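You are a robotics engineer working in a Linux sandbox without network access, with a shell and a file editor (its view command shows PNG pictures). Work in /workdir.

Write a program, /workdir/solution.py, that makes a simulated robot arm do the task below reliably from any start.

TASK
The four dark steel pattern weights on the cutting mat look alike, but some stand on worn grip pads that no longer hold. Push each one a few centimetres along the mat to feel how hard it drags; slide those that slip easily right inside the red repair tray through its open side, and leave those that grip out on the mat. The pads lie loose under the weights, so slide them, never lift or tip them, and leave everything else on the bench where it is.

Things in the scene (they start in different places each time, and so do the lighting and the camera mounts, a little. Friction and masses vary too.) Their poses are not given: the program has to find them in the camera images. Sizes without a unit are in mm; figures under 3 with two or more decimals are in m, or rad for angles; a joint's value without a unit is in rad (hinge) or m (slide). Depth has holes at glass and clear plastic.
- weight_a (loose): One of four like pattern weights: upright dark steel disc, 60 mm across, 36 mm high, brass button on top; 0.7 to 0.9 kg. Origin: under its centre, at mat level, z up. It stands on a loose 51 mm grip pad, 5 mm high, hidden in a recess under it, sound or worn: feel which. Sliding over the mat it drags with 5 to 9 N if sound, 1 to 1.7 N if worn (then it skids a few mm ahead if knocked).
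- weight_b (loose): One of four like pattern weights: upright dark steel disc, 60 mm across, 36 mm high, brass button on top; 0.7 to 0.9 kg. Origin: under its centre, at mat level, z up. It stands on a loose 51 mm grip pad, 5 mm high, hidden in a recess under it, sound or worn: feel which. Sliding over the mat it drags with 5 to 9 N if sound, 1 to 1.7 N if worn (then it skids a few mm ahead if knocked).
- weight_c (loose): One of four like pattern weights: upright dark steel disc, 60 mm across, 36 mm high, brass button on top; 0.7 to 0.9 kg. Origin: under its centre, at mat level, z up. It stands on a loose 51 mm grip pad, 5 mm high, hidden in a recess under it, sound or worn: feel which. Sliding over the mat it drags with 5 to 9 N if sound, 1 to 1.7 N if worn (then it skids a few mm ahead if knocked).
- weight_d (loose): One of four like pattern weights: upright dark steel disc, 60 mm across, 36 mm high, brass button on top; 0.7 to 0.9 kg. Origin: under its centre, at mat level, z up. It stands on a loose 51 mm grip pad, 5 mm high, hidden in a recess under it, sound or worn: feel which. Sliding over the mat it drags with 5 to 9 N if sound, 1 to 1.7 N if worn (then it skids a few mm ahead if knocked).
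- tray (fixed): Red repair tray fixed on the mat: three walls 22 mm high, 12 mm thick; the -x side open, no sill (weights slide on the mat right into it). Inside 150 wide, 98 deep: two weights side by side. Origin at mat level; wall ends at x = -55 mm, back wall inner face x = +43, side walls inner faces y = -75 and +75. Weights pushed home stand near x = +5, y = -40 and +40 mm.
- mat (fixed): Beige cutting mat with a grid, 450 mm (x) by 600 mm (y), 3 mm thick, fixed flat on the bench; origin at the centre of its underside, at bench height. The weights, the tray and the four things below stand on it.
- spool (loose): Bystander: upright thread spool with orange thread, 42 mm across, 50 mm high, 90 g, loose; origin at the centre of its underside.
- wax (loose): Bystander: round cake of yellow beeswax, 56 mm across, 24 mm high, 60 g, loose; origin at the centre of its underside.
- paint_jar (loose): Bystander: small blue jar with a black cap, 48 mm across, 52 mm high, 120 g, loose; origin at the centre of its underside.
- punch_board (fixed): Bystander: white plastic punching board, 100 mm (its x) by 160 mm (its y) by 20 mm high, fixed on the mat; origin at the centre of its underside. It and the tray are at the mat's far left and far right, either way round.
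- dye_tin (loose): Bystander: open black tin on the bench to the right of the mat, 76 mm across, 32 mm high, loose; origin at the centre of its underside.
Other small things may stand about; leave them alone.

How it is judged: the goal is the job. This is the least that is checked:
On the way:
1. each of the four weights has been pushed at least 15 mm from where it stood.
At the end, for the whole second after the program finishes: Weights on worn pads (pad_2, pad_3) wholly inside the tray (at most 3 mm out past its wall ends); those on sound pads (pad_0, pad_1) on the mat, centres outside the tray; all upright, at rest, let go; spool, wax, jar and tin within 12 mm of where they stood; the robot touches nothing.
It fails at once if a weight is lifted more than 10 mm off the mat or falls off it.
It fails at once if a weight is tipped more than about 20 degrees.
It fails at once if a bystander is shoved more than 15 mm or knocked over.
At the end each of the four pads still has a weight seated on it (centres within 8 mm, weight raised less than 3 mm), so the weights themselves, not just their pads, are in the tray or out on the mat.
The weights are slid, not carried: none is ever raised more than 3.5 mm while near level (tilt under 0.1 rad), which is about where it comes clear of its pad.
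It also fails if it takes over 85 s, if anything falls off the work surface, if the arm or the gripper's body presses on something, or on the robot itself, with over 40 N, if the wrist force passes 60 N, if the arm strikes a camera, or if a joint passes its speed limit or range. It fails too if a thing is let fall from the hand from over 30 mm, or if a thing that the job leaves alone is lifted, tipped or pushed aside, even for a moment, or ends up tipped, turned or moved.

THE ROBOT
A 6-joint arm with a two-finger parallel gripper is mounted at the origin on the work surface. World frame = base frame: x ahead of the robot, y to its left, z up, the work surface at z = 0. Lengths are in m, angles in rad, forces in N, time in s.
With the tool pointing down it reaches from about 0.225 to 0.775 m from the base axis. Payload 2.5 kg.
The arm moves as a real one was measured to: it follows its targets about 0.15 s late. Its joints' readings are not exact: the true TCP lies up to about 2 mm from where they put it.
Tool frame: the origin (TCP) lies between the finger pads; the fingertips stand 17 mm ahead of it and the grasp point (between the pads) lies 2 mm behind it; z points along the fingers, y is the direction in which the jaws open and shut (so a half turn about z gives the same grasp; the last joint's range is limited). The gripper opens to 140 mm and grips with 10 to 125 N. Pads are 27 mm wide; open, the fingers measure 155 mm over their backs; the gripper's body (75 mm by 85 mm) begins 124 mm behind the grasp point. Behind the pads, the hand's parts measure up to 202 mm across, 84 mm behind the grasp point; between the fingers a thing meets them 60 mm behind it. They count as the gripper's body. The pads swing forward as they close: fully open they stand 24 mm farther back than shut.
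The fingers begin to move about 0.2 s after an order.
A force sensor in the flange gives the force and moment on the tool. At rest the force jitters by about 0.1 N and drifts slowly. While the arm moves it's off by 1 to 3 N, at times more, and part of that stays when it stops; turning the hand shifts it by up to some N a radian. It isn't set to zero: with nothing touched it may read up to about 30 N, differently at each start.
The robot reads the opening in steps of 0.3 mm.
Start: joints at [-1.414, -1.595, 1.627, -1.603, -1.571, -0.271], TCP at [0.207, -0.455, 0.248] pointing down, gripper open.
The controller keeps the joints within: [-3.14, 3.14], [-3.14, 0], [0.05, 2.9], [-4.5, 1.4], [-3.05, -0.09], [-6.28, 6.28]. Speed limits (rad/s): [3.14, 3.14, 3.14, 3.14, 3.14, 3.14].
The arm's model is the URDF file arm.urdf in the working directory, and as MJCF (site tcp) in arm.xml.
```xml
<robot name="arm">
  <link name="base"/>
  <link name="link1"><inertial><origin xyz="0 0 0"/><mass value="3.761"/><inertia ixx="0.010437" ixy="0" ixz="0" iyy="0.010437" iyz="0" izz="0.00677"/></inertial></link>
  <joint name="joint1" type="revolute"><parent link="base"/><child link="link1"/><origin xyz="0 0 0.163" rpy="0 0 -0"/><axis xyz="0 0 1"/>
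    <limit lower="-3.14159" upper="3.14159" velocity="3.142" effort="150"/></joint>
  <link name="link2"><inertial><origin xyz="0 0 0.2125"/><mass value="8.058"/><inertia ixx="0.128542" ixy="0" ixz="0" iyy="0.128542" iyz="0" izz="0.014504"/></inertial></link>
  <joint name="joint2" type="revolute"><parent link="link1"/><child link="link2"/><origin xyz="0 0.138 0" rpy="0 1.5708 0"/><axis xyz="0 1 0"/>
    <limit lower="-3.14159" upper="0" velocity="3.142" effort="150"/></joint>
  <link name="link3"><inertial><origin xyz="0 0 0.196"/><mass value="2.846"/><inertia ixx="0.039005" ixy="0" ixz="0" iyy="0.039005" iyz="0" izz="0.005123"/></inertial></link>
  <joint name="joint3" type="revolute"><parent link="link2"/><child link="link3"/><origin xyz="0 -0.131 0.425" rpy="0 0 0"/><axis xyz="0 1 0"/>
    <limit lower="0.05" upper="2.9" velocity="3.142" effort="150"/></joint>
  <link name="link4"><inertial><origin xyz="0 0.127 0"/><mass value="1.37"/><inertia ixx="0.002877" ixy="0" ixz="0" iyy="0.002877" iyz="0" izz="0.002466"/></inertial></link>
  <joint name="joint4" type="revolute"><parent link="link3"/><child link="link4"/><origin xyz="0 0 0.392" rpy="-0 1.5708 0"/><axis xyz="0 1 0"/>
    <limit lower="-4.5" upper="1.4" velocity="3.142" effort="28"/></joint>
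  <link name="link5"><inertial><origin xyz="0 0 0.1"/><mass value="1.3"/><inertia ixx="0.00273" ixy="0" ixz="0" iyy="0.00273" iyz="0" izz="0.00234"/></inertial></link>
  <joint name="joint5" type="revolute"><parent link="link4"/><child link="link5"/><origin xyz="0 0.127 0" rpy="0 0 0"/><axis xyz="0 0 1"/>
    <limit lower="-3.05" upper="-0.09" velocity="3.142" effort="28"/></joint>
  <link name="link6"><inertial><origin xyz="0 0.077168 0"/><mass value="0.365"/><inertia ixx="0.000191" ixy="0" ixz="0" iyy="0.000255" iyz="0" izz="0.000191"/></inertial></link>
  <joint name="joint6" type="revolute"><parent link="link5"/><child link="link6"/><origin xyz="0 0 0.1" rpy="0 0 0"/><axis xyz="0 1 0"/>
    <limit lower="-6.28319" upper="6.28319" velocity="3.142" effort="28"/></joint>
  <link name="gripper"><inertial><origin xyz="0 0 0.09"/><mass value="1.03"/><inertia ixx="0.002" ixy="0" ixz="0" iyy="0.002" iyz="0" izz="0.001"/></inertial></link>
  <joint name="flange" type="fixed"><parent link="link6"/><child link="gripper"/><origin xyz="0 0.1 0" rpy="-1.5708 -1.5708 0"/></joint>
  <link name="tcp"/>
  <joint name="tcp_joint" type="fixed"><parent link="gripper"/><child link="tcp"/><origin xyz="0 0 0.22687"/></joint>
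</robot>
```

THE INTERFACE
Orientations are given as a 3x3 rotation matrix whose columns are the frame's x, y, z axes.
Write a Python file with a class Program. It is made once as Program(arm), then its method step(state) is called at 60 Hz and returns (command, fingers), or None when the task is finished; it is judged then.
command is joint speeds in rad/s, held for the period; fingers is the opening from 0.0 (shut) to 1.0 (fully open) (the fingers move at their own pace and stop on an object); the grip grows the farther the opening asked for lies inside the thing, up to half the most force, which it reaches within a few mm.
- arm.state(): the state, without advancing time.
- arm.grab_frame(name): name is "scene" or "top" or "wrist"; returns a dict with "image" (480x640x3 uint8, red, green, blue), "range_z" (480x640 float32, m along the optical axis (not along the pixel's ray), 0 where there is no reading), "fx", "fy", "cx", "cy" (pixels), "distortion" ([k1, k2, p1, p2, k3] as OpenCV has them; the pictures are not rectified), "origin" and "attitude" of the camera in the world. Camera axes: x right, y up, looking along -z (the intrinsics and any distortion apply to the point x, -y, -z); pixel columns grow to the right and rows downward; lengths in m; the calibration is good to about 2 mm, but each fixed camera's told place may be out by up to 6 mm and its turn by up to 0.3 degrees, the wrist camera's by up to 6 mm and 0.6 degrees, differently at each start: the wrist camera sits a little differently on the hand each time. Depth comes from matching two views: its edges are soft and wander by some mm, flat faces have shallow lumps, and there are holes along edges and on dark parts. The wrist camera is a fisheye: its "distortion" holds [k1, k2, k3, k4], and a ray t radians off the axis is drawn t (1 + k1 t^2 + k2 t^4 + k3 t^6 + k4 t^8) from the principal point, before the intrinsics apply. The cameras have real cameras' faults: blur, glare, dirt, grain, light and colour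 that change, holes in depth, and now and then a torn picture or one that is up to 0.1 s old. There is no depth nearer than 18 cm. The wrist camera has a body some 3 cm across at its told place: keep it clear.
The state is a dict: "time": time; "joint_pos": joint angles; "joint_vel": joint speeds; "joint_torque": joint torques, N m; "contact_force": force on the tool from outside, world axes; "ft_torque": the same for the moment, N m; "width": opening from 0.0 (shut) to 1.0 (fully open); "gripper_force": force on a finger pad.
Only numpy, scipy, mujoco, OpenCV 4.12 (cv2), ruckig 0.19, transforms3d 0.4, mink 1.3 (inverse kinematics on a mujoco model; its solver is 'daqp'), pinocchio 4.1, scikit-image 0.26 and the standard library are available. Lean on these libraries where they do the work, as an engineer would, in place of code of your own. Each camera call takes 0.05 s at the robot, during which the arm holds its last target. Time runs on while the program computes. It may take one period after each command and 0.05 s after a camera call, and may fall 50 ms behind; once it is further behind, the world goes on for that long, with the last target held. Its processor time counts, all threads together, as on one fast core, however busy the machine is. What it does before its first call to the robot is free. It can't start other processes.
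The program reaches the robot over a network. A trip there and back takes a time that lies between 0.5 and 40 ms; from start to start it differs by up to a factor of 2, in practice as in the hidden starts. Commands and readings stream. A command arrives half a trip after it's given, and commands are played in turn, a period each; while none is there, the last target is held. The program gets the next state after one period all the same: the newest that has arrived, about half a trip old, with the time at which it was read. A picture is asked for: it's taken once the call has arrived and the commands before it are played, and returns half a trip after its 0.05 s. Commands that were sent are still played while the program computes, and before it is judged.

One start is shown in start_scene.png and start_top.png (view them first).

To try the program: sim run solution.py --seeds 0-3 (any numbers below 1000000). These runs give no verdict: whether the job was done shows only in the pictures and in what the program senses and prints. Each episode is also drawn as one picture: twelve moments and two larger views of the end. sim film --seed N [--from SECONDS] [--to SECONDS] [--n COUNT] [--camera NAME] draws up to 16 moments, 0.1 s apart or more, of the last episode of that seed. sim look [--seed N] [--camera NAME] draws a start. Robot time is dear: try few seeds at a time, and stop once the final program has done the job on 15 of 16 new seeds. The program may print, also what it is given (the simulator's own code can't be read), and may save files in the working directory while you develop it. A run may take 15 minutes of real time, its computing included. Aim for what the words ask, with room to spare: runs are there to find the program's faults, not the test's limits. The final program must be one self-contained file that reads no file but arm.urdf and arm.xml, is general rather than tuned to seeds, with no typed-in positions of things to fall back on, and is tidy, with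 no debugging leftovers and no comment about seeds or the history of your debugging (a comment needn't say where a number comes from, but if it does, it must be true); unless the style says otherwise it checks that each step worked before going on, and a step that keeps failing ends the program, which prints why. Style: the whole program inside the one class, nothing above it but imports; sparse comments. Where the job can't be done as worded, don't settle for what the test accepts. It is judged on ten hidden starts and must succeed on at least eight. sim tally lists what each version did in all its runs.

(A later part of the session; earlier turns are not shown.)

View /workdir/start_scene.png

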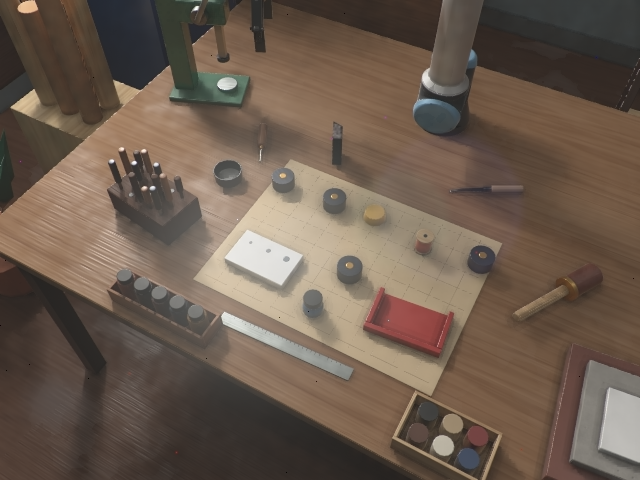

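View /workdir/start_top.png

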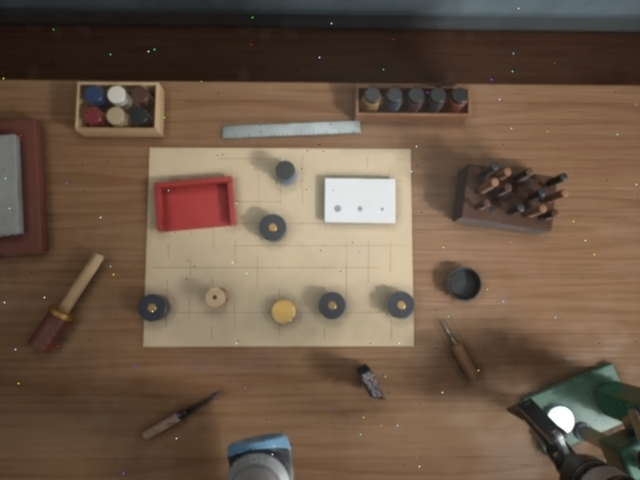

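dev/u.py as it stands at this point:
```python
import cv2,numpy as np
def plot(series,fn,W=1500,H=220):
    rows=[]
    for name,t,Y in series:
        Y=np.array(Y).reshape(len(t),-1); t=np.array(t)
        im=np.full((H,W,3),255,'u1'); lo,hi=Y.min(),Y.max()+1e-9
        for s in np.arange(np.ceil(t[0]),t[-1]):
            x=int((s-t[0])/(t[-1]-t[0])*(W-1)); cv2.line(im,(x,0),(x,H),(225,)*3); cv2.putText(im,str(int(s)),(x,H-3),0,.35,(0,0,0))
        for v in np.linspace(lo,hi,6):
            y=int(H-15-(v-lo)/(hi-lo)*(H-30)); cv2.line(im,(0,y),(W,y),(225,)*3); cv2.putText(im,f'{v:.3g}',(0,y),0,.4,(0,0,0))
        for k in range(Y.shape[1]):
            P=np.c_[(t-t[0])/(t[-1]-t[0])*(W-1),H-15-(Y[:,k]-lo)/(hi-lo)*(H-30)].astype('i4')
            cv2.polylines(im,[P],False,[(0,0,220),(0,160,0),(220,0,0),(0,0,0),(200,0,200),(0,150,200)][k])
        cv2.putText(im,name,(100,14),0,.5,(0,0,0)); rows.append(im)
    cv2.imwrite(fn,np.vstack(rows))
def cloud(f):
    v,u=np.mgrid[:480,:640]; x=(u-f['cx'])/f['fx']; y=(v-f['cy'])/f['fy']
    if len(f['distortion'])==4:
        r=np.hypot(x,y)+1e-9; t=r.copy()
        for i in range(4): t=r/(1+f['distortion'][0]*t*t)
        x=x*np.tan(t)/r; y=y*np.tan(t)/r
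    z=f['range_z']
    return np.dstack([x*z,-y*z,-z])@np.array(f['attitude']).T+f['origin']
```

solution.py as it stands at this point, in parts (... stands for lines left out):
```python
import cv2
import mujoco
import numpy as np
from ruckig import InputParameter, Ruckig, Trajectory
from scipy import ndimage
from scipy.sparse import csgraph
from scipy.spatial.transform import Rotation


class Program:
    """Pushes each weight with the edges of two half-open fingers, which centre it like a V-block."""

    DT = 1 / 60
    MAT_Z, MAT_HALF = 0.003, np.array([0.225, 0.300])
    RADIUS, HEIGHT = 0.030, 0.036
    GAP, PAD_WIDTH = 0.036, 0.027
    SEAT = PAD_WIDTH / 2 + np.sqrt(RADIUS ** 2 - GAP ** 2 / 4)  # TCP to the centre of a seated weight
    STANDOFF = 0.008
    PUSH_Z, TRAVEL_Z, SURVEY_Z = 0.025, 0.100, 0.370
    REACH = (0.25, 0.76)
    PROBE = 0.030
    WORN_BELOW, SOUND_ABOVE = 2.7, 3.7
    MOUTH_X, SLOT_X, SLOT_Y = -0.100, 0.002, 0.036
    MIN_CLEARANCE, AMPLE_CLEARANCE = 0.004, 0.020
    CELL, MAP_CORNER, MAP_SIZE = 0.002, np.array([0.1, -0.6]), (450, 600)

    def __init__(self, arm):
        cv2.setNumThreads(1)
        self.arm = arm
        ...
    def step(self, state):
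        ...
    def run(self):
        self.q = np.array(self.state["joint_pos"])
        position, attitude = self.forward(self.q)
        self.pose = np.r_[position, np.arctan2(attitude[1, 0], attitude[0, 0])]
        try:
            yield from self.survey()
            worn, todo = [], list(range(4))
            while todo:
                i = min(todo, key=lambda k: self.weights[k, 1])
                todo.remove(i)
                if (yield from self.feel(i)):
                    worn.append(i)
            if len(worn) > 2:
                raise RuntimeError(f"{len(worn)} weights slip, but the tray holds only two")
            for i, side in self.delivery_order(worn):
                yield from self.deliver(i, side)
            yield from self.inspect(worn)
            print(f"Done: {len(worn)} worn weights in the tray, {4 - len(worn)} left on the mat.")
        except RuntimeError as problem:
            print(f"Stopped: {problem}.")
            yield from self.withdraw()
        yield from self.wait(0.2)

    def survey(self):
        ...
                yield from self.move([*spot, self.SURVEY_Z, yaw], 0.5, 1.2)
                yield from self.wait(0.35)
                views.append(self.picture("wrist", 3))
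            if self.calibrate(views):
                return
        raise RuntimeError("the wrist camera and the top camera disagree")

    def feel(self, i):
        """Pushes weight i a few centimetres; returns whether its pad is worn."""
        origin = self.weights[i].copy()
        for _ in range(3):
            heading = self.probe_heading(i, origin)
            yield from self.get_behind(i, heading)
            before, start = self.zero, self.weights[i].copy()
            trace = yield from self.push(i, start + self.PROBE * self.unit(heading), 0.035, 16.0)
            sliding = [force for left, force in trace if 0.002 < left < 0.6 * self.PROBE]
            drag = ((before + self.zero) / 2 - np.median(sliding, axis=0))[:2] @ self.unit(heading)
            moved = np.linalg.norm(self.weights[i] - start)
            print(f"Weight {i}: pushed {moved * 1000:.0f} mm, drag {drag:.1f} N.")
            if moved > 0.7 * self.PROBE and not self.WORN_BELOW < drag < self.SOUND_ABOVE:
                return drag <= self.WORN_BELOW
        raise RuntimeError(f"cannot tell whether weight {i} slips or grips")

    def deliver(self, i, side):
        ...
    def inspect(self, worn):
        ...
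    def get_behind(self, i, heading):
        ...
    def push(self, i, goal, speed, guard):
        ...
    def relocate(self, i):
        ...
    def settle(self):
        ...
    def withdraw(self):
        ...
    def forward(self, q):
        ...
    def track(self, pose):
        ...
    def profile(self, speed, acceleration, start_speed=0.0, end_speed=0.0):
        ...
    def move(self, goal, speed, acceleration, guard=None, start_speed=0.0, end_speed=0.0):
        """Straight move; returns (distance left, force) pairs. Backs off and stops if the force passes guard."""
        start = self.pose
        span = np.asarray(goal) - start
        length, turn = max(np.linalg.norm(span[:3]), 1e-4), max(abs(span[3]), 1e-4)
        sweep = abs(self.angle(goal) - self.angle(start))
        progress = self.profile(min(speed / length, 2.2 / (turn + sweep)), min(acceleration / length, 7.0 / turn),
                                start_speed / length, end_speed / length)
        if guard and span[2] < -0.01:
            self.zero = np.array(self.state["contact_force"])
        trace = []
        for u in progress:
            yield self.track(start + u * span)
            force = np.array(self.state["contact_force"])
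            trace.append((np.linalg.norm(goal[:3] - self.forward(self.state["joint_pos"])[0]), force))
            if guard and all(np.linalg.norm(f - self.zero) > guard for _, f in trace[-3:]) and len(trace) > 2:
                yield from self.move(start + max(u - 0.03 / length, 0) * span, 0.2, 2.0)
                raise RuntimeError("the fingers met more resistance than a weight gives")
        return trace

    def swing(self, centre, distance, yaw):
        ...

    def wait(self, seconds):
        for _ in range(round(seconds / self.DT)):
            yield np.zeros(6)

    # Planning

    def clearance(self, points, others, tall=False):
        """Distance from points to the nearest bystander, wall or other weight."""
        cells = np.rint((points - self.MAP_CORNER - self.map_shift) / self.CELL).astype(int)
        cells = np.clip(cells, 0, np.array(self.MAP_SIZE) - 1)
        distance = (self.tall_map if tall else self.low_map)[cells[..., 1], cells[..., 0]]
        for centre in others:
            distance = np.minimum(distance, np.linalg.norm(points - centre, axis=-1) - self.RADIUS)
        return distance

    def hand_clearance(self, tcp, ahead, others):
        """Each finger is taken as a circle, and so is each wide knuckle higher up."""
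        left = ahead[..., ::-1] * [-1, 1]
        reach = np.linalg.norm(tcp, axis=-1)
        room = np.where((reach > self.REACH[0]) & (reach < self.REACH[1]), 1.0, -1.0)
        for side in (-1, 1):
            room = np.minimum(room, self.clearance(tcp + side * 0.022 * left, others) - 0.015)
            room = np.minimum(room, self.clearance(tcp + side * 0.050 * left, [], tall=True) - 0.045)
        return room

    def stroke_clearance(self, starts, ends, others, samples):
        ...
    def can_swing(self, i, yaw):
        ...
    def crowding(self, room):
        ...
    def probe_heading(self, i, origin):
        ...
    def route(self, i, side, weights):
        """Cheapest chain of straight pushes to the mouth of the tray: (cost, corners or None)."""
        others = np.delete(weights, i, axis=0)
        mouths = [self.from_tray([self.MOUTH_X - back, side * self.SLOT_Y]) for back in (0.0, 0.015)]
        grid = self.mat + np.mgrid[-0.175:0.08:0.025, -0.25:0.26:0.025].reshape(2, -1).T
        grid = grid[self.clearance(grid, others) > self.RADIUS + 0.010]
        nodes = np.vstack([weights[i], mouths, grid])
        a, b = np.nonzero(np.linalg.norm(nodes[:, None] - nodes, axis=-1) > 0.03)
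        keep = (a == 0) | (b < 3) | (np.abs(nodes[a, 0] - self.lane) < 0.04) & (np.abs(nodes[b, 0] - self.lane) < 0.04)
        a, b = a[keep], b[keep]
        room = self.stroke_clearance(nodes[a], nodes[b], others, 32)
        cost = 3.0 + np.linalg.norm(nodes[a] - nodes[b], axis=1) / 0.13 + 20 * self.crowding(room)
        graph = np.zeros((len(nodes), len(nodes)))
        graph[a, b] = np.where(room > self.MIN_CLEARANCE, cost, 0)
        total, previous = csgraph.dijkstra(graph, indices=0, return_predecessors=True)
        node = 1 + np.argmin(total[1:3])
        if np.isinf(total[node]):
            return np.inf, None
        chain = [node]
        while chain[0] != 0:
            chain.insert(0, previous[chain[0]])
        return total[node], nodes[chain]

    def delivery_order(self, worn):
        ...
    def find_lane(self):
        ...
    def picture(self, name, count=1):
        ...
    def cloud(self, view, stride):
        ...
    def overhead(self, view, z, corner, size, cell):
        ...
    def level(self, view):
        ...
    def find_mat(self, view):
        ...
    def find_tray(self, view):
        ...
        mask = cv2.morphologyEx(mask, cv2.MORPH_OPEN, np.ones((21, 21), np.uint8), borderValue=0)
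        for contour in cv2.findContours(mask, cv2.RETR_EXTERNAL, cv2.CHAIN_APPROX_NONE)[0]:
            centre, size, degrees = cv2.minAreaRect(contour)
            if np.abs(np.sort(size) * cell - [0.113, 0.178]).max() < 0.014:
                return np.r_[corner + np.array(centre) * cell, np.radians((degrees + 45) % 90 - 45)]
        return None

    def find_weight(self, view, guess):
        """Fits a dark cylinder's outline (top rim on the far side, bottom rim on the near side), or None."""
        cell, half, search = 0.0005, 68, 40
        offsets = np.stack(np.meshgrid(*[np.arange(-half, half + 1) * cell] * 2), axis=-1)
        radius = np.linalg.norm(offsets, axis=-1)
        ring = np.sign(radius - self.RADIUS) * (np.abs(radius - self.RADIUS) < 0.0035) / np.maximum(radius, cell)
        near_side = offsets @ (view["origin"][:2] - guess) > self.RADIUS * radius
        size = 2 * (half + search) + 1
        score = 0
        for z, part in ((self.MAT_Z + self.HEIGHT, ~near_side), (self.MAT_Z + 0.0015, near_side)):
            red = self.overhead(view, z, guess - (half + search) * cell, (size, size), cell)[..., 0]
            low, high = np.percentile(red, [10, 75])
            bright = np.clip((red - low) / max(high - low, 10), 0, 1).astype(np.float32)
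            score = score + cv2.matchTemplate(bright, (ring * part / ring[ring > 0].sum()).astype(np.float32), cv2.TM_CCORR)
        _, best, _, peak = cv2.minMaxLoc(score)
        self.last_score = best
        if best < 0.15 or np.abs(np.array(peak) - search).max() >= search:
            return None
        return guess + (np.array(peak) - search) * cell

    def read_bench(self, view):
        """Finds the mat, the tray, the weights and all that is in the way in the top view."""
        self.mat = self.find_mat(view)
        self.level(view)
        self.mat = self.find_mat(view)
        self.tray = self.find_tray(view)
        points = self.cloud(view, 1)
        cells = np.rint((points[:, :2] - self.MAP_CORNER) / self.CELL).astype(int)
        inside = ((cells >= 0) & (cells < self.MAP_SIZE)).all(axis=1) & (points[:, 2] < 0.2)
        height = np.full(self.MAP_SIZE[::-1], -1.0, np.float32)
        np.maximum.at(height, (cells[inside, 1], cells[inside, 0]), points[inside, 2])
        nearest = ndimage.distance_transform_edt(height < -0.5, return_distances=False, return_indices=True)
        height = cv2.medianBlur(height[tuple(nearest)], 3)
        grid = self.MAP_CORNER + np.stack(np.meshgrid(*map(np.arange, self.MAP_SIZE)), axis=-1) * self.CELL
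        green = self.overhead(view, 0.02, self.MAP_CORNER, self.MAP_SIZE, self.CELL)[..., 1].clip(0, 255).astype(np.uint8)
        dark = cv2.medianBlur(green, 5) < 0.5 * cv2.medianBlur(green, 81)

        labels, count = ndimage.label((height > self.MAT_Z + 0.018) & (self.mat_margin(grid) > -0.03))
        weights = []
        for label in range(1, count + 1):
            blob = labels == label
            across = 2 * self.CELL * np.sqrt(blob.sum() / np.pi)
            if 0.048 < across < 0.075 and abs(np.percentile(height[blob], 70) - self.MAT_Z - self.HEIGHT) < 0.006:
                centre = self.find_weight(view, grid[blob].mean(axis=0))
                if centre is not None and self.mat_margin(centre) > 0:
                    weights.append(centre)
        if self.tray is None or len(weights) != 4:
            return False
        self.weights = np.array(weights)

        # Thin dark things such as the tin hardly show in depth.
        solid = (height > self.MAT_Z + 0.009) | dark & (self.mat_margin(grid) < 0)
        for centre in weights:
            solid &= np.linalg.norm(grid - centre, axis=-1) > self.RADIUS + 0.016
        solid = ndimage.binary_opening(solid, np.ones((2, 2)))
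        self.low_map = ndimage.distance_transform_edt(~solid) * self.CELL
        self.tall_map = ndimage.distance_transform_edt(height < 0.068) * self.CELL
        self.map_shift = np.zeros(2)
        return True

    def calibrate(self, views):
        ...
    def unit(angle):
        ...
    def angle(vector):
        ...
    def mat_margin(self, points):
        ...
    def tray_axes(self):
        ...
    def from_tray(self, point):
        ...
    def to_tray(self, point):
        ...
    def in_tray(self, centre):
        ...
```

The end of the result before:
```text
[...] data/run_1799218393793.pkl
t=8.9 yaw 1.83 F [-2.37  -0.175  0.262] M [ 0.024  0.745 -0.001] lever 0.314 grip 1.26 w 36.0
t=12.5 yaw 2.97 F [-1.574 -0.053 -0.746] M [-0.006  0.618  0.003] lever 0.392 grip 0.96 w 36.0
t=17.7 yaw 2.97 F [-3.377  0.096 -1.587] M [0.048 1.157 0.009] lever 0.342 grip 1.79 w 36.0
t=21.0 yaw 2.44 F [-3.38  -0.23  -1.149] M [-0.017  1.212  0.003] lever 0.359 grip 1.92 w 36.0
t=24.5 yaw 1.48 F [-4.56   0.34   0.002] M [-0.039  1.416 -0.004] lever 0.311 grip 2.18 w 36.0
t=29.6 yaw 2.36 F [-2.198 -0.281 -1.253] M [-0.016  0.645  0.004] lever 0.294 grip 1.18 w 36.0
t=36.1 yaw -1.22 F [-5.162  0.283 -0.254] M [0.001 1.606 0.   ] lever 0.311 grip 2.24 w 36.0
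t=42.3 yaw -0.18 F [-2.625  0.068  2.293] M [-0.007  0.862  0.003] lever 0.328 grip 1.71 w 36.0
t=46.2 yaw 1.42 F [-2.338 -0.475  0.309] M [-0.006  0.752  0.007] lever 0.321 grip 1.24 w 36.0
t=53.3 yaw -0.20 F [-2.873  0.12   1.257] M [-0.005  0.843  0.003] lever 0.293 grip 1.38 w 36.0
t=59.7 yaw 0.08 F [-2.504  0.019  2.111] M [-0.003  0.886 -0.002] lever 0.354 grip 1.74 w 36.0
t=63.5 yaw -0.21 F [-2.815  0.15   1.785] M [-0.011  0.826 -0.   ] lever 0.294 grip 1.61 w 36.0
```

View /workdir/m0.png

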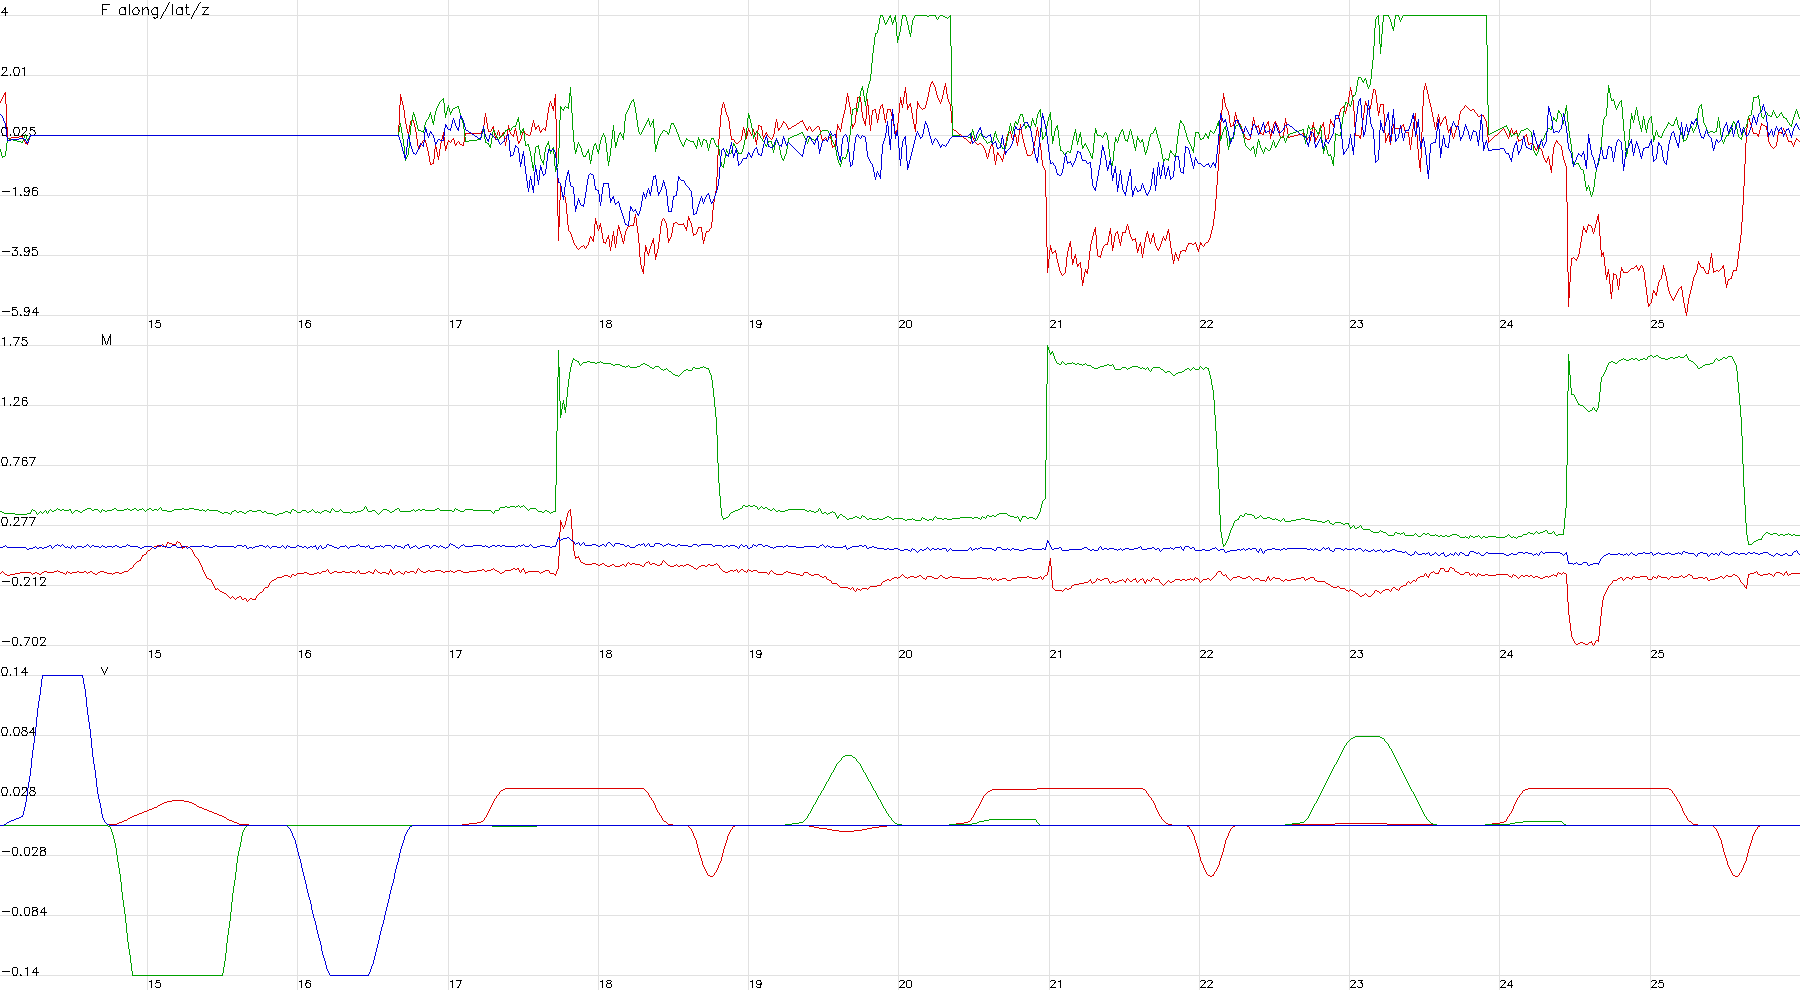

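```bash
cd /workdir; cat > dev/exp_tail.py <<'E'

Base = Program
class Program(Base):
    tilt=0.0; gap=0.036
    def step(s,st):
        r=super().step(st)
        return r and (r[0],s.gap/0.14)
    def track(s,pose):
        c,n=s.unit(pose[3]); R0=np.array([[c,n,0],[n,-c,0],[0,0,-1]])
        W=R0@Rotation.from_rotvec([0,s.tilt,0]).as_matrix()
        e=np.array([0.0135,0,0.017]); tgt=pose[:3]+R0@e-W@e
        q,J=s.q,np.zeros((6,6))
        for _ in range(2):
            p,a=s.forward(q); mujoco.mj_jacSite(s.model,s.data,J[:3],J[3:],s.site)
            q=q+np.linalg.solve(J,np.r_[tgt-p,Rotation.from_matrix(W@a.T).as_rotvec()])
        v=(q-s.q)*60; s.q,s.pose=q,pose; return v
    def rec(s,g):
        L=[]
        for v in g:
            L.append(np.r_[s.state['contact_force'],s.state['ft_torque']]); yield v
        s.L=np.array(L)
    def run(s):
        s.q=np.array(s.state['joint_pos']); p,a=s.forward(s.q); s.pose=np.r_[p,np.arctan2(a[1,0],a[0,0])]
        yield from s.survey()
        o=np.argsort(s.weights[:,1])
        for i in (o[1],o[0]):
            yield from s.get_behind(i,0.); yield from s.push(i,np.array([s.lane,s.weights[i,1]]),.08,16.)
            yield from s.get_behind(i,np.pi/2)
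            for name,tilt,speed,dz,slope in [('base',0,.035,0,0),('slow',0,.012,0,0),('tilt.12',.12,.035,0,0),('tilt.12 slow',.12,.012,0,0),('tilt.12 up',.12,.035,0,.002),('tilt.12 high',.12,.035,.012,0),('tilt.12 down',.12,.035,.002,-.002)]:
                t0=s.tilt; p0=s.pose.copy(); p1=p0.copy(); p1[2]=s.PUSH_Z+dz
                for u in s.profile(2.,8.):
                    s.tilt=t0+u*(tilt-t0); yield s.track(p0+u*(p1-p0))
                yield from s.wait(.3); yield from s.rec(s.wait(.15)); z=s.L.mean(0)
                yield from s.rec(s.move(s.pose+[0,.030 if speed>.02 else .02,slope,0],speed,.3))
                d=s.L[int(len(s.L)*.65):-3].mean(0)-z
                print(i,name,'drag %.2f Fz %.2f M %.3f'%(-d[1],d[2],d[3]))
                yield from s.wait(.1); yield from s.move(s.pose-[0,.006,0,0],.1,.6)
            for u in s.profile(2.,8.):
                s.tilt=.12*(1-u); yield s.track(s.pose)
            yield from s.withdraw()
E
cat solution.py dev/exp_tail.py > dev/exp.py; sim run dev/exp.py --seeds 0
```

```text
seed 0: ran (65.03 s, 0.26 s of it while the program computed)
  peaks (forces smoothed over 0.04 s; joint_speed as a share of its limit): {'wrist_N': 14.82, 'joint_speed': 0.75}
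  printed:
    1 base drag 5.01 Fz -0.29 M -1.469
    1 slow drag 4.22 Fz -0.69 M -1.433
    1 tilt.12 drag 5.26 Fz -0.73 M -1.546
    1 tilt.12 slow drag 5.31 Fz 0.01 M -1.574
    1 tilt.12 up drag 3.60 Fz -2.49 M -1.156
    1 tilt.12 high drag 4.38 Fz 0.03 M -1.589
    1 tilt.12 down drag 8.70 Fz 5.83 M -2.575
    0 base drag 2.56 Fz -0.29 M -0.692
    0 slow drag 2.02 Fz -0.56 M -0.669
    0 tilt.12 drag 2.65 Fz -0.86 M -0.754
    0 tilt.12 slow drag 2.20 Fz -0.04 M -0.722
    0 tilt.12 up drag 2.59 Fz -2.22 M -0.704
    0 tilt.12 high drag 2.03 Fz -0.05 M -0.725
    0 tilt.12 down drag 3.06 Fz 2.33 M -0.845
seed 0 drawn, picture: /workdir/pics/film_11_0.png
1 run
```

```bash
cd /workdir; cat > dev/v6.py <<'E'
import sys,pickle,glob,cv2,numpy as np
sys.path.insert(0,'.')
from solution import Program
class A:
    def grab_frame(s,n): return dict(s.f,range_z=np.zeros((2,2)))
a=A(); p=Program(a)
fr,log,looks,p.fixes=pickle.load(open(sorted(glob.glob('data/run_*'))[1],'rb'))
ims=[]
for k in (0,11,17,19,21,23):
    i,w=looks[k]; a.f=fr[i]; v=p.picture('wrist'); o=p.overhead(v,.039,w-.06,(240,240),.0005)
    g=lambda x: cv2.cvtColor(cv2.normalize(x,None,0,255,cv2.NORM_MINMAX).astype('u1'),8)
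    im=o[...,::-1].clip(0,255).astype('u1').copy(); cv2.circle(im,(120,120),60,(0,255,0)); cv2.circle(im,(120,120),20,(0,255,0))
    ims.append(np.vstack([im,g(o[...,0]),g(o[...,0]-.7*o[...,2])]))
last=cv2.resize(fr[-1]['image'][...,::-1],(960,720))
cv2.imwrite('m0.png',np.vstack([np.hstack(ims),np.hstack([last,np.zeros((720,480,3),'u1')])]))
from u import cloud
fr,log=pickle.load(open(sorted(glob.glob('data/old/*'))[0],'rb'))
for i in (0,3):
    P=cloud(fr[i])[fr[i]['range_z']>0]; m=(P[:,1]<-.55)&(P[:,1]>-1)&(P[:,0]>0)&(P[:,0]<.45)&(P[:,2]>.1)&(P[:,2]<.4); print(np.percentile(P[m],[1,50,99],axis=0))
E
python dev/v6.py
```

View /workdir/m0.png

```text
[[ 0.18220965 -0.71258885  0.10206347]
 [ 0.21537123 -0.59652749  0.27335518]
 [ 0.27518693 -0.57024805  0.3159725 ]]
[[ 0.16488598 -0.7460312   0.10390906]
 [ 0.25373243 -0.68958493  0.2293797 ]
 [ 0.27791156 -0.56773723  0.31094596]]
```

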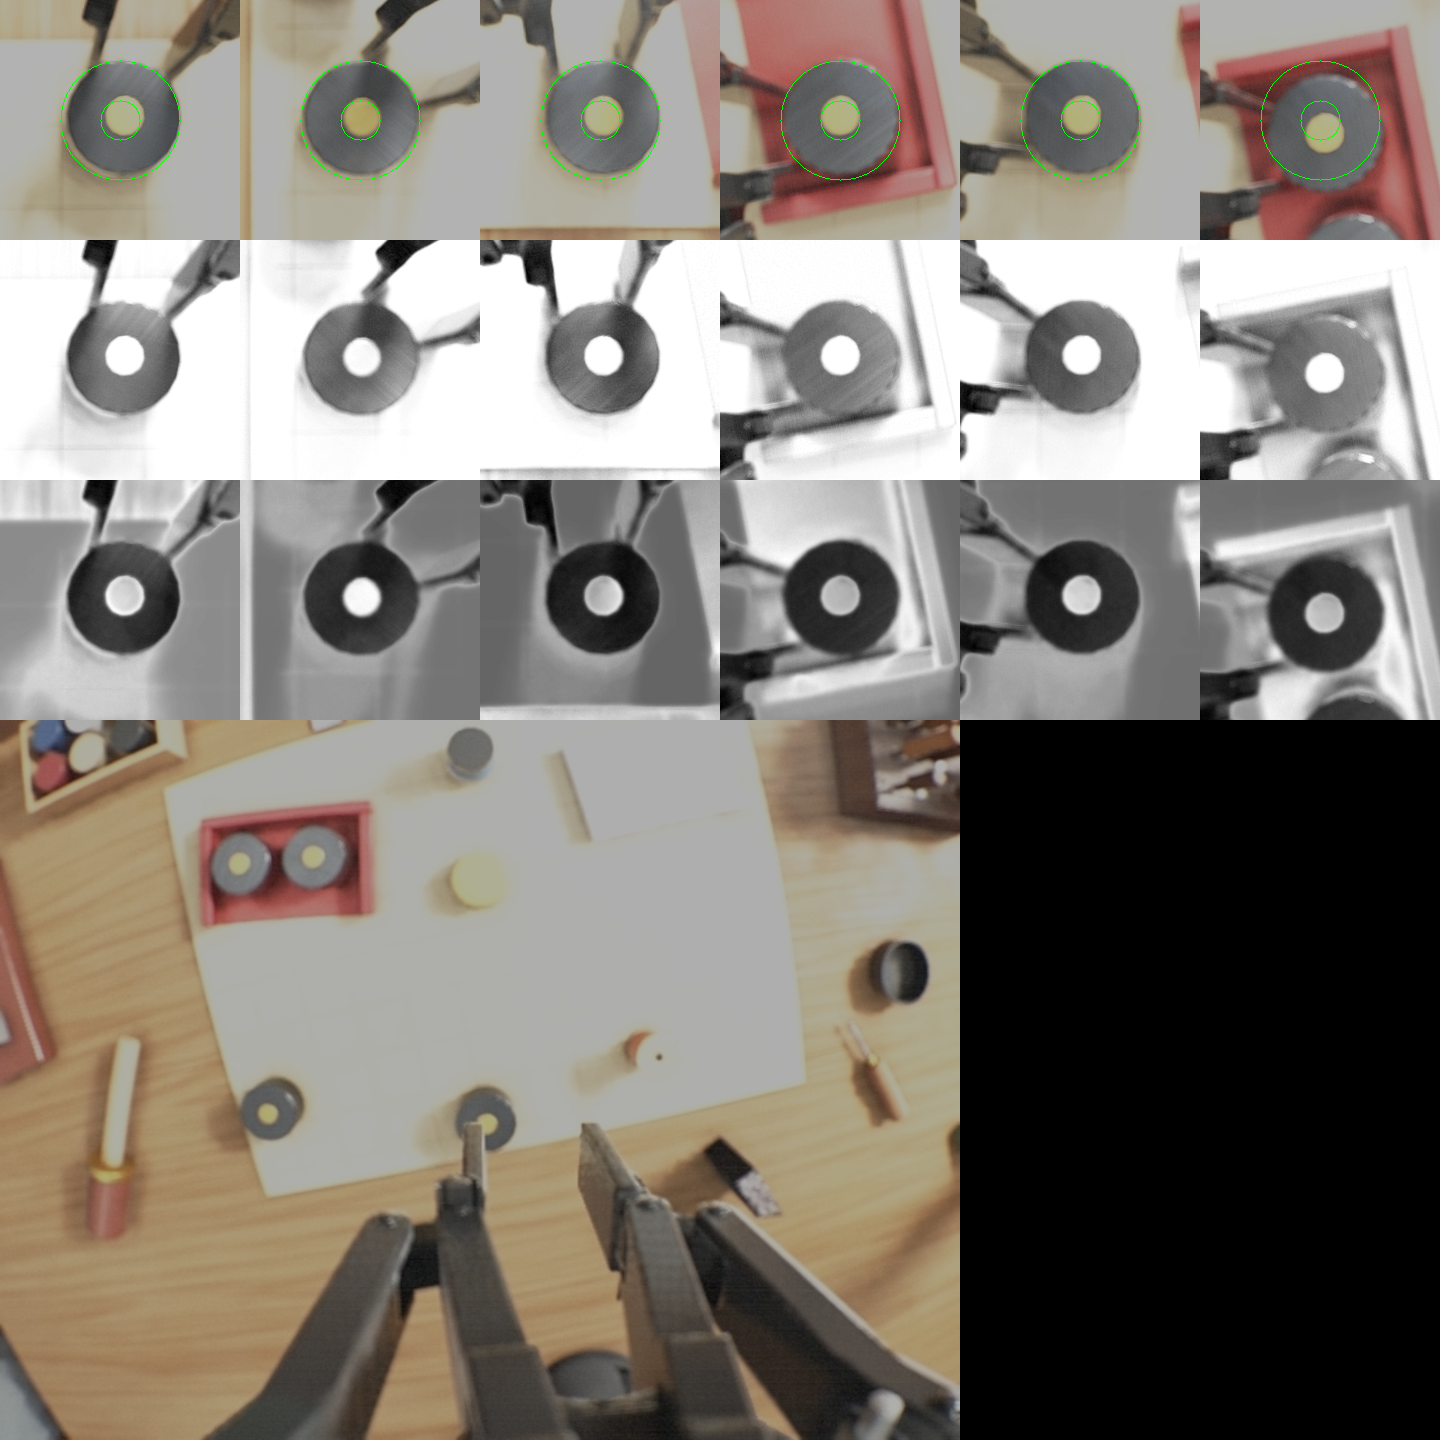

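```bash
cd /workdir; python - <<'E'
s=open('solution.py').read()
def sub(a,b,new):
    global s
    i=s.index(a); j=s.index(b,i); s=s[:i]+new+s[j:]
def rep(a,b):
    global s
    assert s.count(a)==1,a; s=s.replace(a,b)
rep('''    RADIUS, HEIGHT = 0.030, 0.036
''','''    RADIUS, HEIGHT, BUTTON_RADIUS, LOAD = 0.030, 0.036, 0.0095, 7.85
''')
rep('''    WORN_BELOW, SOUND_ABOVE = 2.7, 3.7
''','''    LEVER = 0.313  # measured ratio of moment to force when the fingers push a weight
    CLEAR_RATIO = 1.35  # how much harder a sound pad must drag than a worn one
''')
sub('            worn, todo = [], list','        except RuntimeError','''            worn = yield from self.sort_out()
            for i, side in self.delivery_order(worn):
                yield from self.deliver(i, side)
            yield from self.inspect(worn)
            print("Done: the two weights that slip are in the tray, the two that grip are on the mat.")
''')
sub('    def feel(self','    # Motion','''    def sort_out(self):
        """Feels all four weights and returns the two that drag clearly less than the others."""
        origins, drags = self.weights.copy(), [[] for _ in self.weights]
        todo = np.argsort(self.weights[:, 1])
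        for _ in range(3):
            for i in todo:
                drags[i].append((yield from self.feel(i, origins[i])))
            means = np.array([np.mean(values) for values in drags])
            order = np.argsort(means)
            if means[order[2]] > self.CLEAR_RATIO * means[order[1]]:
                return list(order[:2])
            todo = order[1:3]
        raise RuntimeError("no clear difference between weights that slip and weights that grip")

    def feel(self, i, origin):
        """Pushes weight i a few centimetres and returns its drag."""
        for _ in range(3):
            yield from self.get_behind(i, self.probe_heading(i, origin))
            start = self.weights[i].copy()
            drag = yield from self.push(i, start + self.PROBE * self.unit(self.pose[3]), 0.035, 20.0)
            moved = np.linalg.norm(self.weights[i] - start)
            if drag is not None and moved > 0.7 * self.PROBE:
                print(f"Weight {i}: pushed {moved * 1000:.0f} mm, drag {drag:.1f} N.")
                return drag
        raise RuntimeError(f"cannot slide weight {i}")

    def deliver(self, i, side):
        slot = self.from_tray([self.SLOT_X, side * self.SLOT_Y])
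        for _ in range(8):
            x, y = self.to_tray(self.weights[i])
            if self.in_tray(self.weights[i]) and x > -0.012:
                return
            if self.MOUTH_X - 0.025 < x < self.SLOT_X and abs(y - side * self.SLOT_Y) < 0.008:
                goal, speed = slot, 0.07
            else:
                route = self.route(i, side, self.weights)[1]
                if route is None:
                    raise RuntimeError(f"no clear way to the tray for weight {i}")
                goal, speed = route[1], 0.13
            yield from self.get_behind(i, self.angle(goal - self.weights[i]))
            yield from self.push(i, goal, speed, 12.0)
        raise RuntimeError(f"weight {i} does not get into the tray")

    def inspect(self, worn):
        yield from self.withdraw()
        yield from self.travel(self.from_tray([-0.06, 0]), self.pose[3])
        for i in worn:
            if not (yield from self.relocate(i)):
                raise RuntimeError(f"cannot see weight {i} in the tray")
            if not self.in_tray(self.weights[i]):
                raise RuntimeError(f"weight {i} is not wholly inside the tray")
            print(f"Weight {i}: at {np.rint(self.to_tray(self.weights[i]) * 1000)} mm in the tray.")

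    # Pushing

    def get_behind(self, i, heading):
        yaw = self.pose[3] + (heading - self.pose[3] + np.pi) % (2 * np.pi) - np.pi
        if abs(yaw) > 1.3 * np.pi:
            yaw -= np.sign(yaw) * 2 * np.pi
        if self.pose[2] < self.PUSH_Z + 0.001 and self.can_swing(i, yaw):
            yield from self.swing(self.weights[i], yaw)
        else:
            for _ in range(2):
                behind = self.weights[i] - (self.SEAT + self.STANDOFF) * self.unit(yaw)
                yield from self.withdraw()
                yield from self.travel(behind, yaw)
                self.zero = self.wrench()
                if (yield from self.move([*behind, self.PUSH_Z, yaw], 0.15, 0.6, guard=12.0)):
                    break
                yield from self.withdraw()
                yield from self.settle()
                yield from self.relocate(i)
            else:
                raise RuntimeError(f"cannot get the fingers down behind weight {i}")
        yield from self.settle()
        yield from self.relocate(i)

    def push(self, i, goal, speed, guard):
        """Seats weight i, slides it to goal, backs off and looks. Returns the drag, or None if the push failed."""
        ahead, before = self.unit(self.pose[3]), self.zero
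        seated = np.r_[self.weights[i] - (self.SEAT - 0.003) * ahead, self.pose[2:]]
        end = np.r_[goal - self.SEAT * ahead, self.pose[2:]]
        trace = yield from self.move(seated, 0.035, 0.3, guard, end_speed=0.035)
        if trace:
            trace = yield from self.move(end, speed, 0.3, guard, start_speed=0.035)
        if trace:
            self.weights[i] = goal
            yield from self.wait(0.1)
            yield from self.move(end - np.r_[self.STANDOFF * ahead, 0, 0], 0.1, 0.6)
        else:
            self.weights[i] = self.pose[:2] + (self.SEAT + self.STANDOFF) * ahead
        yield from self.settle()
        seen = yield from self.relocate(i)
        drag = self.drag(trace, (before + self.zero) / 2) if trace else None
        if not seen and drag is None:
            raise RuntimeError(f"can neither see nor feel weight {i}")
        return drag

    def drag(self, trace, zero):
        """Sliding force near the end of a push, or None if nothing was felt."""
        sliding = [wrench for left, wrench in trace if 0.002 < left < 0.7 * self.PROBE]
        if not sliding:
            return None
        wrench = np.mean(sliding, axis=0) - zero
        # The moment is far less noisy than the force. The fingers also press on the weight or relieve it.
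        force = (wrench[3:5] @ self.unit(self.pose[3] + np.pi / 2) + wrench[2] * self.PAD_WIDTH / 2) / self.LEVER
        return force / np.clip(1 + wrench[2] / self.LOAD, 0.6, 1.6) if force > 0.4 else None

    def relocate(self, i):
        for _ in range(3):
            centre = self.find_weight(self.picture("wrist"), self.weights[i])
            if centre is not None:
                self.weights[i] = centre
                return True
            yield from self.wait(0.05)
        return False

    def wrench(self):
        return np.r_[self.state["contact_force"], self.state["ft_torque"]]

    def settle(self):
        """Waits for the arm to catch up and takes the force sensor's zero."""
        yield from self.wait(0.2)
        readings = []
        for _ in range(8):
            readings.append(self.wrench())
            yield np.zeros(6)
        self.zero = np.mean(readings, axis=0)

    def withdraw(self):
        if self.pose[2] < self.TRAVEL_Z - 0.001:
            yield from self.move([*self.pose[:2], self.TRAVEL_Z, self.pose[3]], 0.3, 1.2)

    def travel(self, spot, yaw):
        """Goes over everything on the way to hover above spot."""
        z = max(self.TRAVEL_Z, self.read_map(self.skyline, np.linspace(self.pose[:2], spot, 40)).max() + 0.04)
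        if self.pose[2] < z - 0.001:
            yield from self.move([*self.pose[:2], z, self.pose[3]], 0.3, 1.2)
        yield from self.move([*spot, z, yaw], 0.5, 1.2)
        yield from self.wait(0.3)

''')
sub('        """Straight move; returns','    def wait(','''        """Straight move. Returns (distance left, wrench) pairs, or backs off and returns None if the force passes guard."""
        start = self.pose
        span = np.asarray(goal) - start
        length, turn = max(np.linalg.norm(span[:3]), 1e-4), max(abs(span[3]), 1e-4)
        sweep = abs(self.angle(goal) - self.angle(start))
        progress = self.profile(min(speed / length, 2.2 / (turn + sweep)), min(acceleration / length, 7.0 / turn),
                                start_speed / length, end_speed / length)
        trace, strained = [], 0
        for u in progress:
            yield self.track(start + u * span)
            left, wrench = np.linalg.norm(goal[:3] - self.forward(self.state["joint_pos"])[0]), self.wrench()
            trace.append((left, wrench))
            strained = strained + 1 if guard and np.linalg.norm((wrench - self.zero)[:3]) > guard else 0
            if strained > 2:
                yield from self.move(start + max(1 - (left + self.STANDOFF) / length, 0) * span, 0.3, 3.0)
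                return None
        return trace

    def swing(self, centre, yaw):
        """Carries the fingers round a weight without lifting them."""
        start, distance = self.pose, self.SEAT + self.STANDOFF
        offset = centre - distance * self.unit(start[3]) - start[:2]
        turn = max(abs(yaw - start[3]), 0.05)
        for u in self.profile(1.8 / turn, 6.0 / turn):
            now = start[3] + u * (yaw - start[3])
            yield self.track(np.r_[centre - distance * self.unit(now) - (1 - u) * offset, start[2], now])

''')
sub('    def clearance(self','        for centre in others','''    def read_map(self, layer, points):
        cells = np.rint((points - self.MAP_CORNER - self.map_shift) / self.CELL).astype(int)
        cells = np.clip(cells, 0, np.array(self.MAP_SIZE) - 1)
        return layer[cells[..., 1], cells[..., 0]]

    def clearance(self, points, others):
        """Distance from points to the nearest bystander, wall or other weight."""
        distance = self.read_map(self.low_map, points)
''')
rep('self.clearance(tcp + side * 0.050 * left, [], tall=True)','self.read_map(self.tall_map, tcp + side * 0.050 * left)')
rep('''        self.map_shift = np.zeros(2)
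''','''        self.skyline = ndimage.maximum_filter(height, size=round(0.12 / self.CELL))
        self.map_shift = np.zeros(2)
''')
rep('''        node = 1 + np.argmin(total[1:3])
''','''        ahead = self.unit(self.tray[2])
        room = self.hand_clearance(nodes[1:3] - (self.SEAT + self.STANDOFF) * ahead, ahead, others)
        total[1:3] += np.where(room > self.MIN_CLEARANCE, 20 * self.crowding(room), np.inf)
        node = 1 + np.argmin(total[1:3])
''')
sub('    def find_weight(','    def read_bench','''    def find_weight(self, view, guess):
        """Matches the brass button and the outline (top rim on the far side, bottom rim on the near side), or None."""
        cell, half, search = 0.0005, 68, 40
        offsets = np.stack(np.meshgrid(*[np.arange(-half, half + 1) * cell] * 2), axis=-1)
        radius = np.linalg.norm(offsets, axis=-1)

        def edge(at):
            ring = np.sign(radius - at) * (np.abs(radius - at) < 0.0035) / np.maximum(radius, cell)
            return ring / ring[ring > 0].sum()

        rim, button = edge(self.RADIUS), -0.5 * edge(self.BUTTON_RADIUS)
        near_side = offsets @ (view["origin"][:2] - guess) > self.RADIUS * radius
        size = 2 * (half + search) + 1
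        score = 0
        for z, template in ((self.HEIGHT, rim * ~near_side + button), (0.0015, rim * near_side)):
            colour = self.overhead(view, self.MAT_Z + z, guess - (half + search) * cell, (size, size), cell)
            warmth = colour[..., 0] - 0.7 * colour[..., 2]
            low, high = np.percentile(warmth, [10, 65])
            warmth = np.clip((warmth - low) / max(high - low, 6), 0, 1).astype(np.float32)
            score = score + cv2.matchTemplate(warmth, template.astype(np.float32), cv2.TM_CCORR)
        _, best, _, peak = cv2.minMaxLoc(score)
        self.last_score = best
        if best < 0.15 or np.abs(np.array(peak) - search).max() >= search:
            return None
        return guess + (np.array(peak) - search) * cell

''')
open('solution.py','w').write(s)
E
cat > dev/v7.py <<'E'
import sys,pickle,glob,cv2,numpy as np
sys.path.insert(0,'.')
from solution import Program
np.set_printoptions(precision=1,suppress=True,linewidth=220)
class A:
    def grab_frame(s,n): return dict(s.f,range_z=np.zeros((2,2)))
a=A(); p=Program(a)
for fn in sorted(glob.glob('data/run_*')):
    fr,log,looks,p.fixes=pickle.load(open(fn,'rb')); t=np.array([l[0]['time'] for l in log]); R=[];N=[]
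    for i,w in looks[1::2]:
        a.f=fr[i]; v=p.picture('wrist'); c=p.find_weight(v,w); pose=log[np.searchsorted(t,fr[i]['t'])-1][1]; u=p.unit(pose[3]); d=(c-pose[:2])*1e3
        R.append([d@u,d@[-u[1],u[0]],p.last_score*100])
        p.find_weight(v,w+u*0.07); N.append(p.last_score*100)
    print(np.array(R).T, '\nnull',np.array(N))
E
python dev/v7.py; python dev/off.py | grep -v array
```

```text
[[43.1 44.  44.  44.4 44.  44.7 44.3 44.3 44.  44.  44.4]
 [-0.6 -0.6 -0.3  0.  -0.1 -0.5 -0.8 -1.3 -0.3  0.3 -0.3]
 [68.2 73.2 71.1 83.8 88.7 77.2 83.  91.4 74.8 84.7 95.4]] 
null [ 5.   3.7 10.2  6.2  9.3  5.8  4.9 18.6  5.8  4.2 13.2]
[[45.3 45.3 44.3 44.2 44.  44.8 44.6 45.4 45.8 44.8 45.  44.5]
 [ 1.1  1.   0.8  0.8  0.4  0.7  0.3  0.5  1.6  0.9  0.5 -0.2]
 [67.3 76.1 76.9 70.  66.7 73.3 75.6 71.7 65.8 74.3 71.1 83.8]] 
null [ 6.3 10.1 11.4  8.  14.2 13.6  4.7 16.1 12.7 12.7 10.5 13.5]
True t 0.5935115649999999 [582.   1.] [ 0.7 -0.2  0. ]
True t 0.15330456800000003 [-2.6 -2.1  0.1  1.1  3.3] [ 0.5 -0.2 -0.4 -0.1 -0.  -0.1 -0.1  0.4  0.7 -0.3 -0.3 -0.2 -0.4  0.2  0.   0.3] lane 0.5433704843037988 [579.4  -1.1]
[0.67, 0.61, 0.6, 0.58][0.69, 0.62, 0.61, 0.6][0.6, 0.61, 0.55, 0.53]
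route 8.2 0.088; route 6.4 0.085; route 9.3 0.086; route 9.8 0.079; 

True t 0.573641351 [582.  -1.] [ 0.7  0.2 -0.2]
True t 0.1474305840000003 [-2.8 -0.   5.   0.9  7.8] [-0.2  0.2 -0.2  0.5  0.5  0.2 -0.1 -0.9 -0.   0.1 -0.1  0.3  0.1  0.1  0.  -0.5] lane 0.5371706941869632 [579.2  -1. ]
[0.55, 0.71, 0.63, 0.58][0.55, 0.73, 0.63, 0.59][0.56, 0.55, 0.55, 0.55]
route 11.8 0.046; route 11.1 0.04; route 4.0 0.041; route 4.1 0.038; 

True t 0.6324486579999999 [580.  -1.] [ 0.7 -0.2 -0.1]
True t 0.14477207199999986 [-0.5  1.1 -3.5  1.9  2.4] [-0.1 -1.3  0.2  0.2  0.   0.8 -0.1  0.3 -0.1 -1.   0.2 -0.   0.   0.5 -0.1  0.5] lane 0.5345068454126488 [579.5   0.1]
[0.55, 0.6, 0.6, 0.62][0.51, 0.58, 0.57, 0.62][0.58, 0.62, 0.62, 0.58]
route 3.9 0.039; route 4.1 0.04; route 8.5 0.037; route 10.8 0.037; 

True t 0.5845796700000001 [578.  -3.] [ 0.7  0.2 -0.2]
True t 0.14556426199999972 [ 1.7  1.  -1.1  0.1 -6.5] [ 0.1 -0.6 -0.2  0.   0.1  0.5  0.   0.  -0.  -0.9 -0.4  0.1 -0.   0.7  0.4  0.1] lane 0.5377108613897862 [579.7  -2. ]
[0.58, 0.63, 0.6, 0.7][0.59, 0.63, 0.6, 0.72][0.54, 0.55, 0.54, 0.55]
route 10.0 0.046; route 9.2 0.04; route 7.8 0.04; route 7.9 0.04; 

True t 0.5900238929999997 [578.   3.] [ 0.7  0.2 -0. ]
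True t 0.149427223 [ 2.2 -4.1  0.8  2.6  4.1] [-0.4 -0.1  0.1  0.2  0.1 -0.   0.1 -0.1 -0.1  0.2  0.4  0.1 -0.1 -0.1 -0.1 -0.2] lane 0.5412451553195222 [580.2  -1.1]
[0.61, 0.68, 0.64, 0.58][0.6, 0.74, 0.64, 0.58][0.52, 0.56, 0.55, 0.53]
route 7.2 0.072; route 8.1 0.069; route 7.3 0.072; route 3.9 0.072; 

True t 0.61880515 [574.  -1.] [ 0.7 -0.2 -0.1]
True t 0.14407315099999973 [ 5.6  0.9 -0.  -1.9  0.1] [ 0.1  0.5 -0.4 -0.   0.1  0.   0.1 -0.5  0.1  0.4 -0.4 -0.1  0.1  0.4  0.1 -0.6] lane 0.5376293044368867 [579.6  -0.1]
[0.55, 0.69, 0.65, 0.61][0.54, 0.71, 0.65, 0.62][0.59, 0.6, 0.6, 0.55]
route 7.3 0.045; route 6.6 0.045; route 7.0 0.049; route 9.3 0.046;
```

```bash
cd /workdir; sed -i 's/if best < 0.15 or/if best < 0.27 or/' solution.py; cat > dev/stress.py <<'E'
import os; os.environ['OPENBLAS_NUM_THREADS']='1'
import sys,io,time,contextlib,numpy as np
sys.path.insert(0,'.')
from solution import Program
from scipy import ndimage
from multiprocessing import Pool
class F(Program):
    def __init__(s,seed):
        super().__init__(None); s.r=r=np.random.default_rng(seed); U=r.uniform
        while True:
            sl=[np.array([U(.422,.468),y+U(-.025,.025)]) for y in (-.26,-.13,0,.13,.26)]+[np.array([U(.615,.64),U(-.022,.022)])]
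            if min(np.linalg.norm(sl[i]-sl[i+1]) for i in range(4))>.088: break
        o=r.permutation(6); s.weights=np.array([sl[k] for k in o[:4]]); s.worn=r.permutation(4)[:2]; s.w0=s.weights.copy()
        sd=r.choice([-1,1]); s.tray=np.array([U(.67,.70),sd*U(.175,.2),U(-.22,.22)]); s.mat=np.array([.58,0]); s.map_shift=np.zeros(2)
        g=s.MAP_CORNER+np.stack(np.meshgrid(*map(np.arange,s.MAP_SIZE)),-1)*s.CELL; H=np.zeros(g.shape[:2]); e=.002
        for c,R,h in ((sl[o[4]],.021,.05),(sl[o[5]],.028,.024),([U(.735,.755),U(-.015,.015)],.024,.052),([U(.43,.53),U(-.42,-.38)],.042,.03),([.28,-.19],.028,.098),([.30,-.36],.02,.02),([.37,-.37],.01,.02),([.52,.40],.02,.03),([.42,.45],.03,.05),([.66,-.50],.085,.12)):
            H[np.linalg.norm(g-c,axis=-1)<R+e]=h
        t=(g-s.tray[:2])@s.tray_axes().T; H[(abs(t[...,0])<.055+e)&(abs(t[...,1])<.087+e)&~((t[...,0]<.043-e)&(abs(t[...,1])<.075-e))]=.025
        a=U(-.22,.22); t=(g-[U(.675,.7),-sd*U(.175,.2)])@s.unit(a+np.array([0,np.pi/2])).T; H[(abs(t[...,0])<.05+e)&(abs(t[...,1])<.08+e)]=.023
        s.low_map=ndimage.distance_transform_edt(H==0)*s.CELL; s.tall_map=ndimage.distance_transform_edt(H<.068)*s.CELL; s.skyline=ndimage.maximum_filter(H,60); s.room=1; s.wroom=1; s.edge=1;s.cur=None; s.n=0
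    def survey(s):
        s.lane=s.find_lane()
        for yaw in (-np.pi,0.):
            yield from s.move([*(s.mat-.075*s.unit(yaw)),s.SURVEY_Z,yaw],.5,1.2); yield from s.wait(1.1)
    def relocate(s,i):
        s.cur=i; s.weights[i]+=s.r.normal(0,.0007,2); yield from s.wait(.1); return True
    def push(s,i,goal,*a):
        s.n+=1; o=np.delete(s.weights,i,0)
        if not s.in_tray(goal): s.wroom=min(s.wroom,s.stroke_clearance(s.weights[i][None],goal[None],o,100)[0])
        s.edge=min(s.edge,s.mat_margin(goal))
        return (yield from super().push(i,goal,*a))
    def drag(s,*a): return 2.3 if s.cur in s.worn else 5.
def go(seed):
    p=F(seed); q=np.array([-1.414,-1.595,1.627,-1.603,-1.571,-0.271]); n=0; vm=0; out=io.StringIO(); lo=q.copy(); hi=q.copy(); slow=0
    with contextlib.redirect_stdout(out):
        while True:
            t=time.process_time(); r=p.step(dict(joint_pos=q,contact_force=np.zeros(3),ft_torque=np.zeros(3))); t=time.process_time()-t; slow+=t if t>.03 else 0
            if r is None: break
            q=q+r[0]/60; n+=1; vm=max(vm,abs(r[0]).max()); lo=np.minimum(lo,q); hi=np.maximum(hi,q)
    return seed,n/60+slow,vm,p.wroom,p.edge,p.n,slow,out.getvalue().splitlines()[-1],lo,hi
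if __name__=='__main__':
    R=Pool(4).map(go,range(int(sys.argv[1])))
    np.set_printoptions(precision=3,suppress=True,linewidth=200)
    print('time vmax room edge pushes compute\n',np.percentile([r[1:7] for r in R],[0,2,10,50,90,98,100],axis=0))
    print(np.min([r[8] for r in R],0),np.max([r[9] for r in R],0))
    for r in R:
        if not r[7].startswith('Done') or r[1]>74 or r[3]<.008: print(r[0],np.array(r[1:7]),r[7])
E
time python dev/stress.py 300
```

```text
time vmax room edge pushes compute
 [[43.85   2.365  0.005  0.031  7.     0.421]
 [49.569  2.365  0.01   0.037  8.     0.453]
 [51.278  2.365  0.013  0.042  8.     0.484]
 [56.389  2.365  0.019  0.046  9.     0.596]
 [62.285  2.365  0.021  0.065 10.     0.897]
 [64.096  2.4    0.025  0.074 10.     0.983]
 [66.237  2.461  0.033  0.086 11.     1.025]]
[-1.414 -1.884  0.751 -2.217 -1.571 -4.398] [ 0.416 -0.965  2.39  -1.184 -1.571  3.86 ]
72 [52.975  2.365  0.005  0.044  9.     0.592] Done: the two weights that slip are in the tray, the two that grip are on the mat.
81 [52.315  2.365  0.007  0.048  9.     0.582] Done: the two weights that slip are in the tray, the two that grip are on the mat.
93 [43.85   2.365  0.02   0.065  7.     0.616] Stopped: no clear way to the tray for weight 2.
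235 [54.231  2.365  0.008  0.045  9.     0.581] Done: the two weights that slip are in the tray, the two that grip are on the mat.

real	1m25.561s
user	5m33.743s
sys	0m1.316s
```

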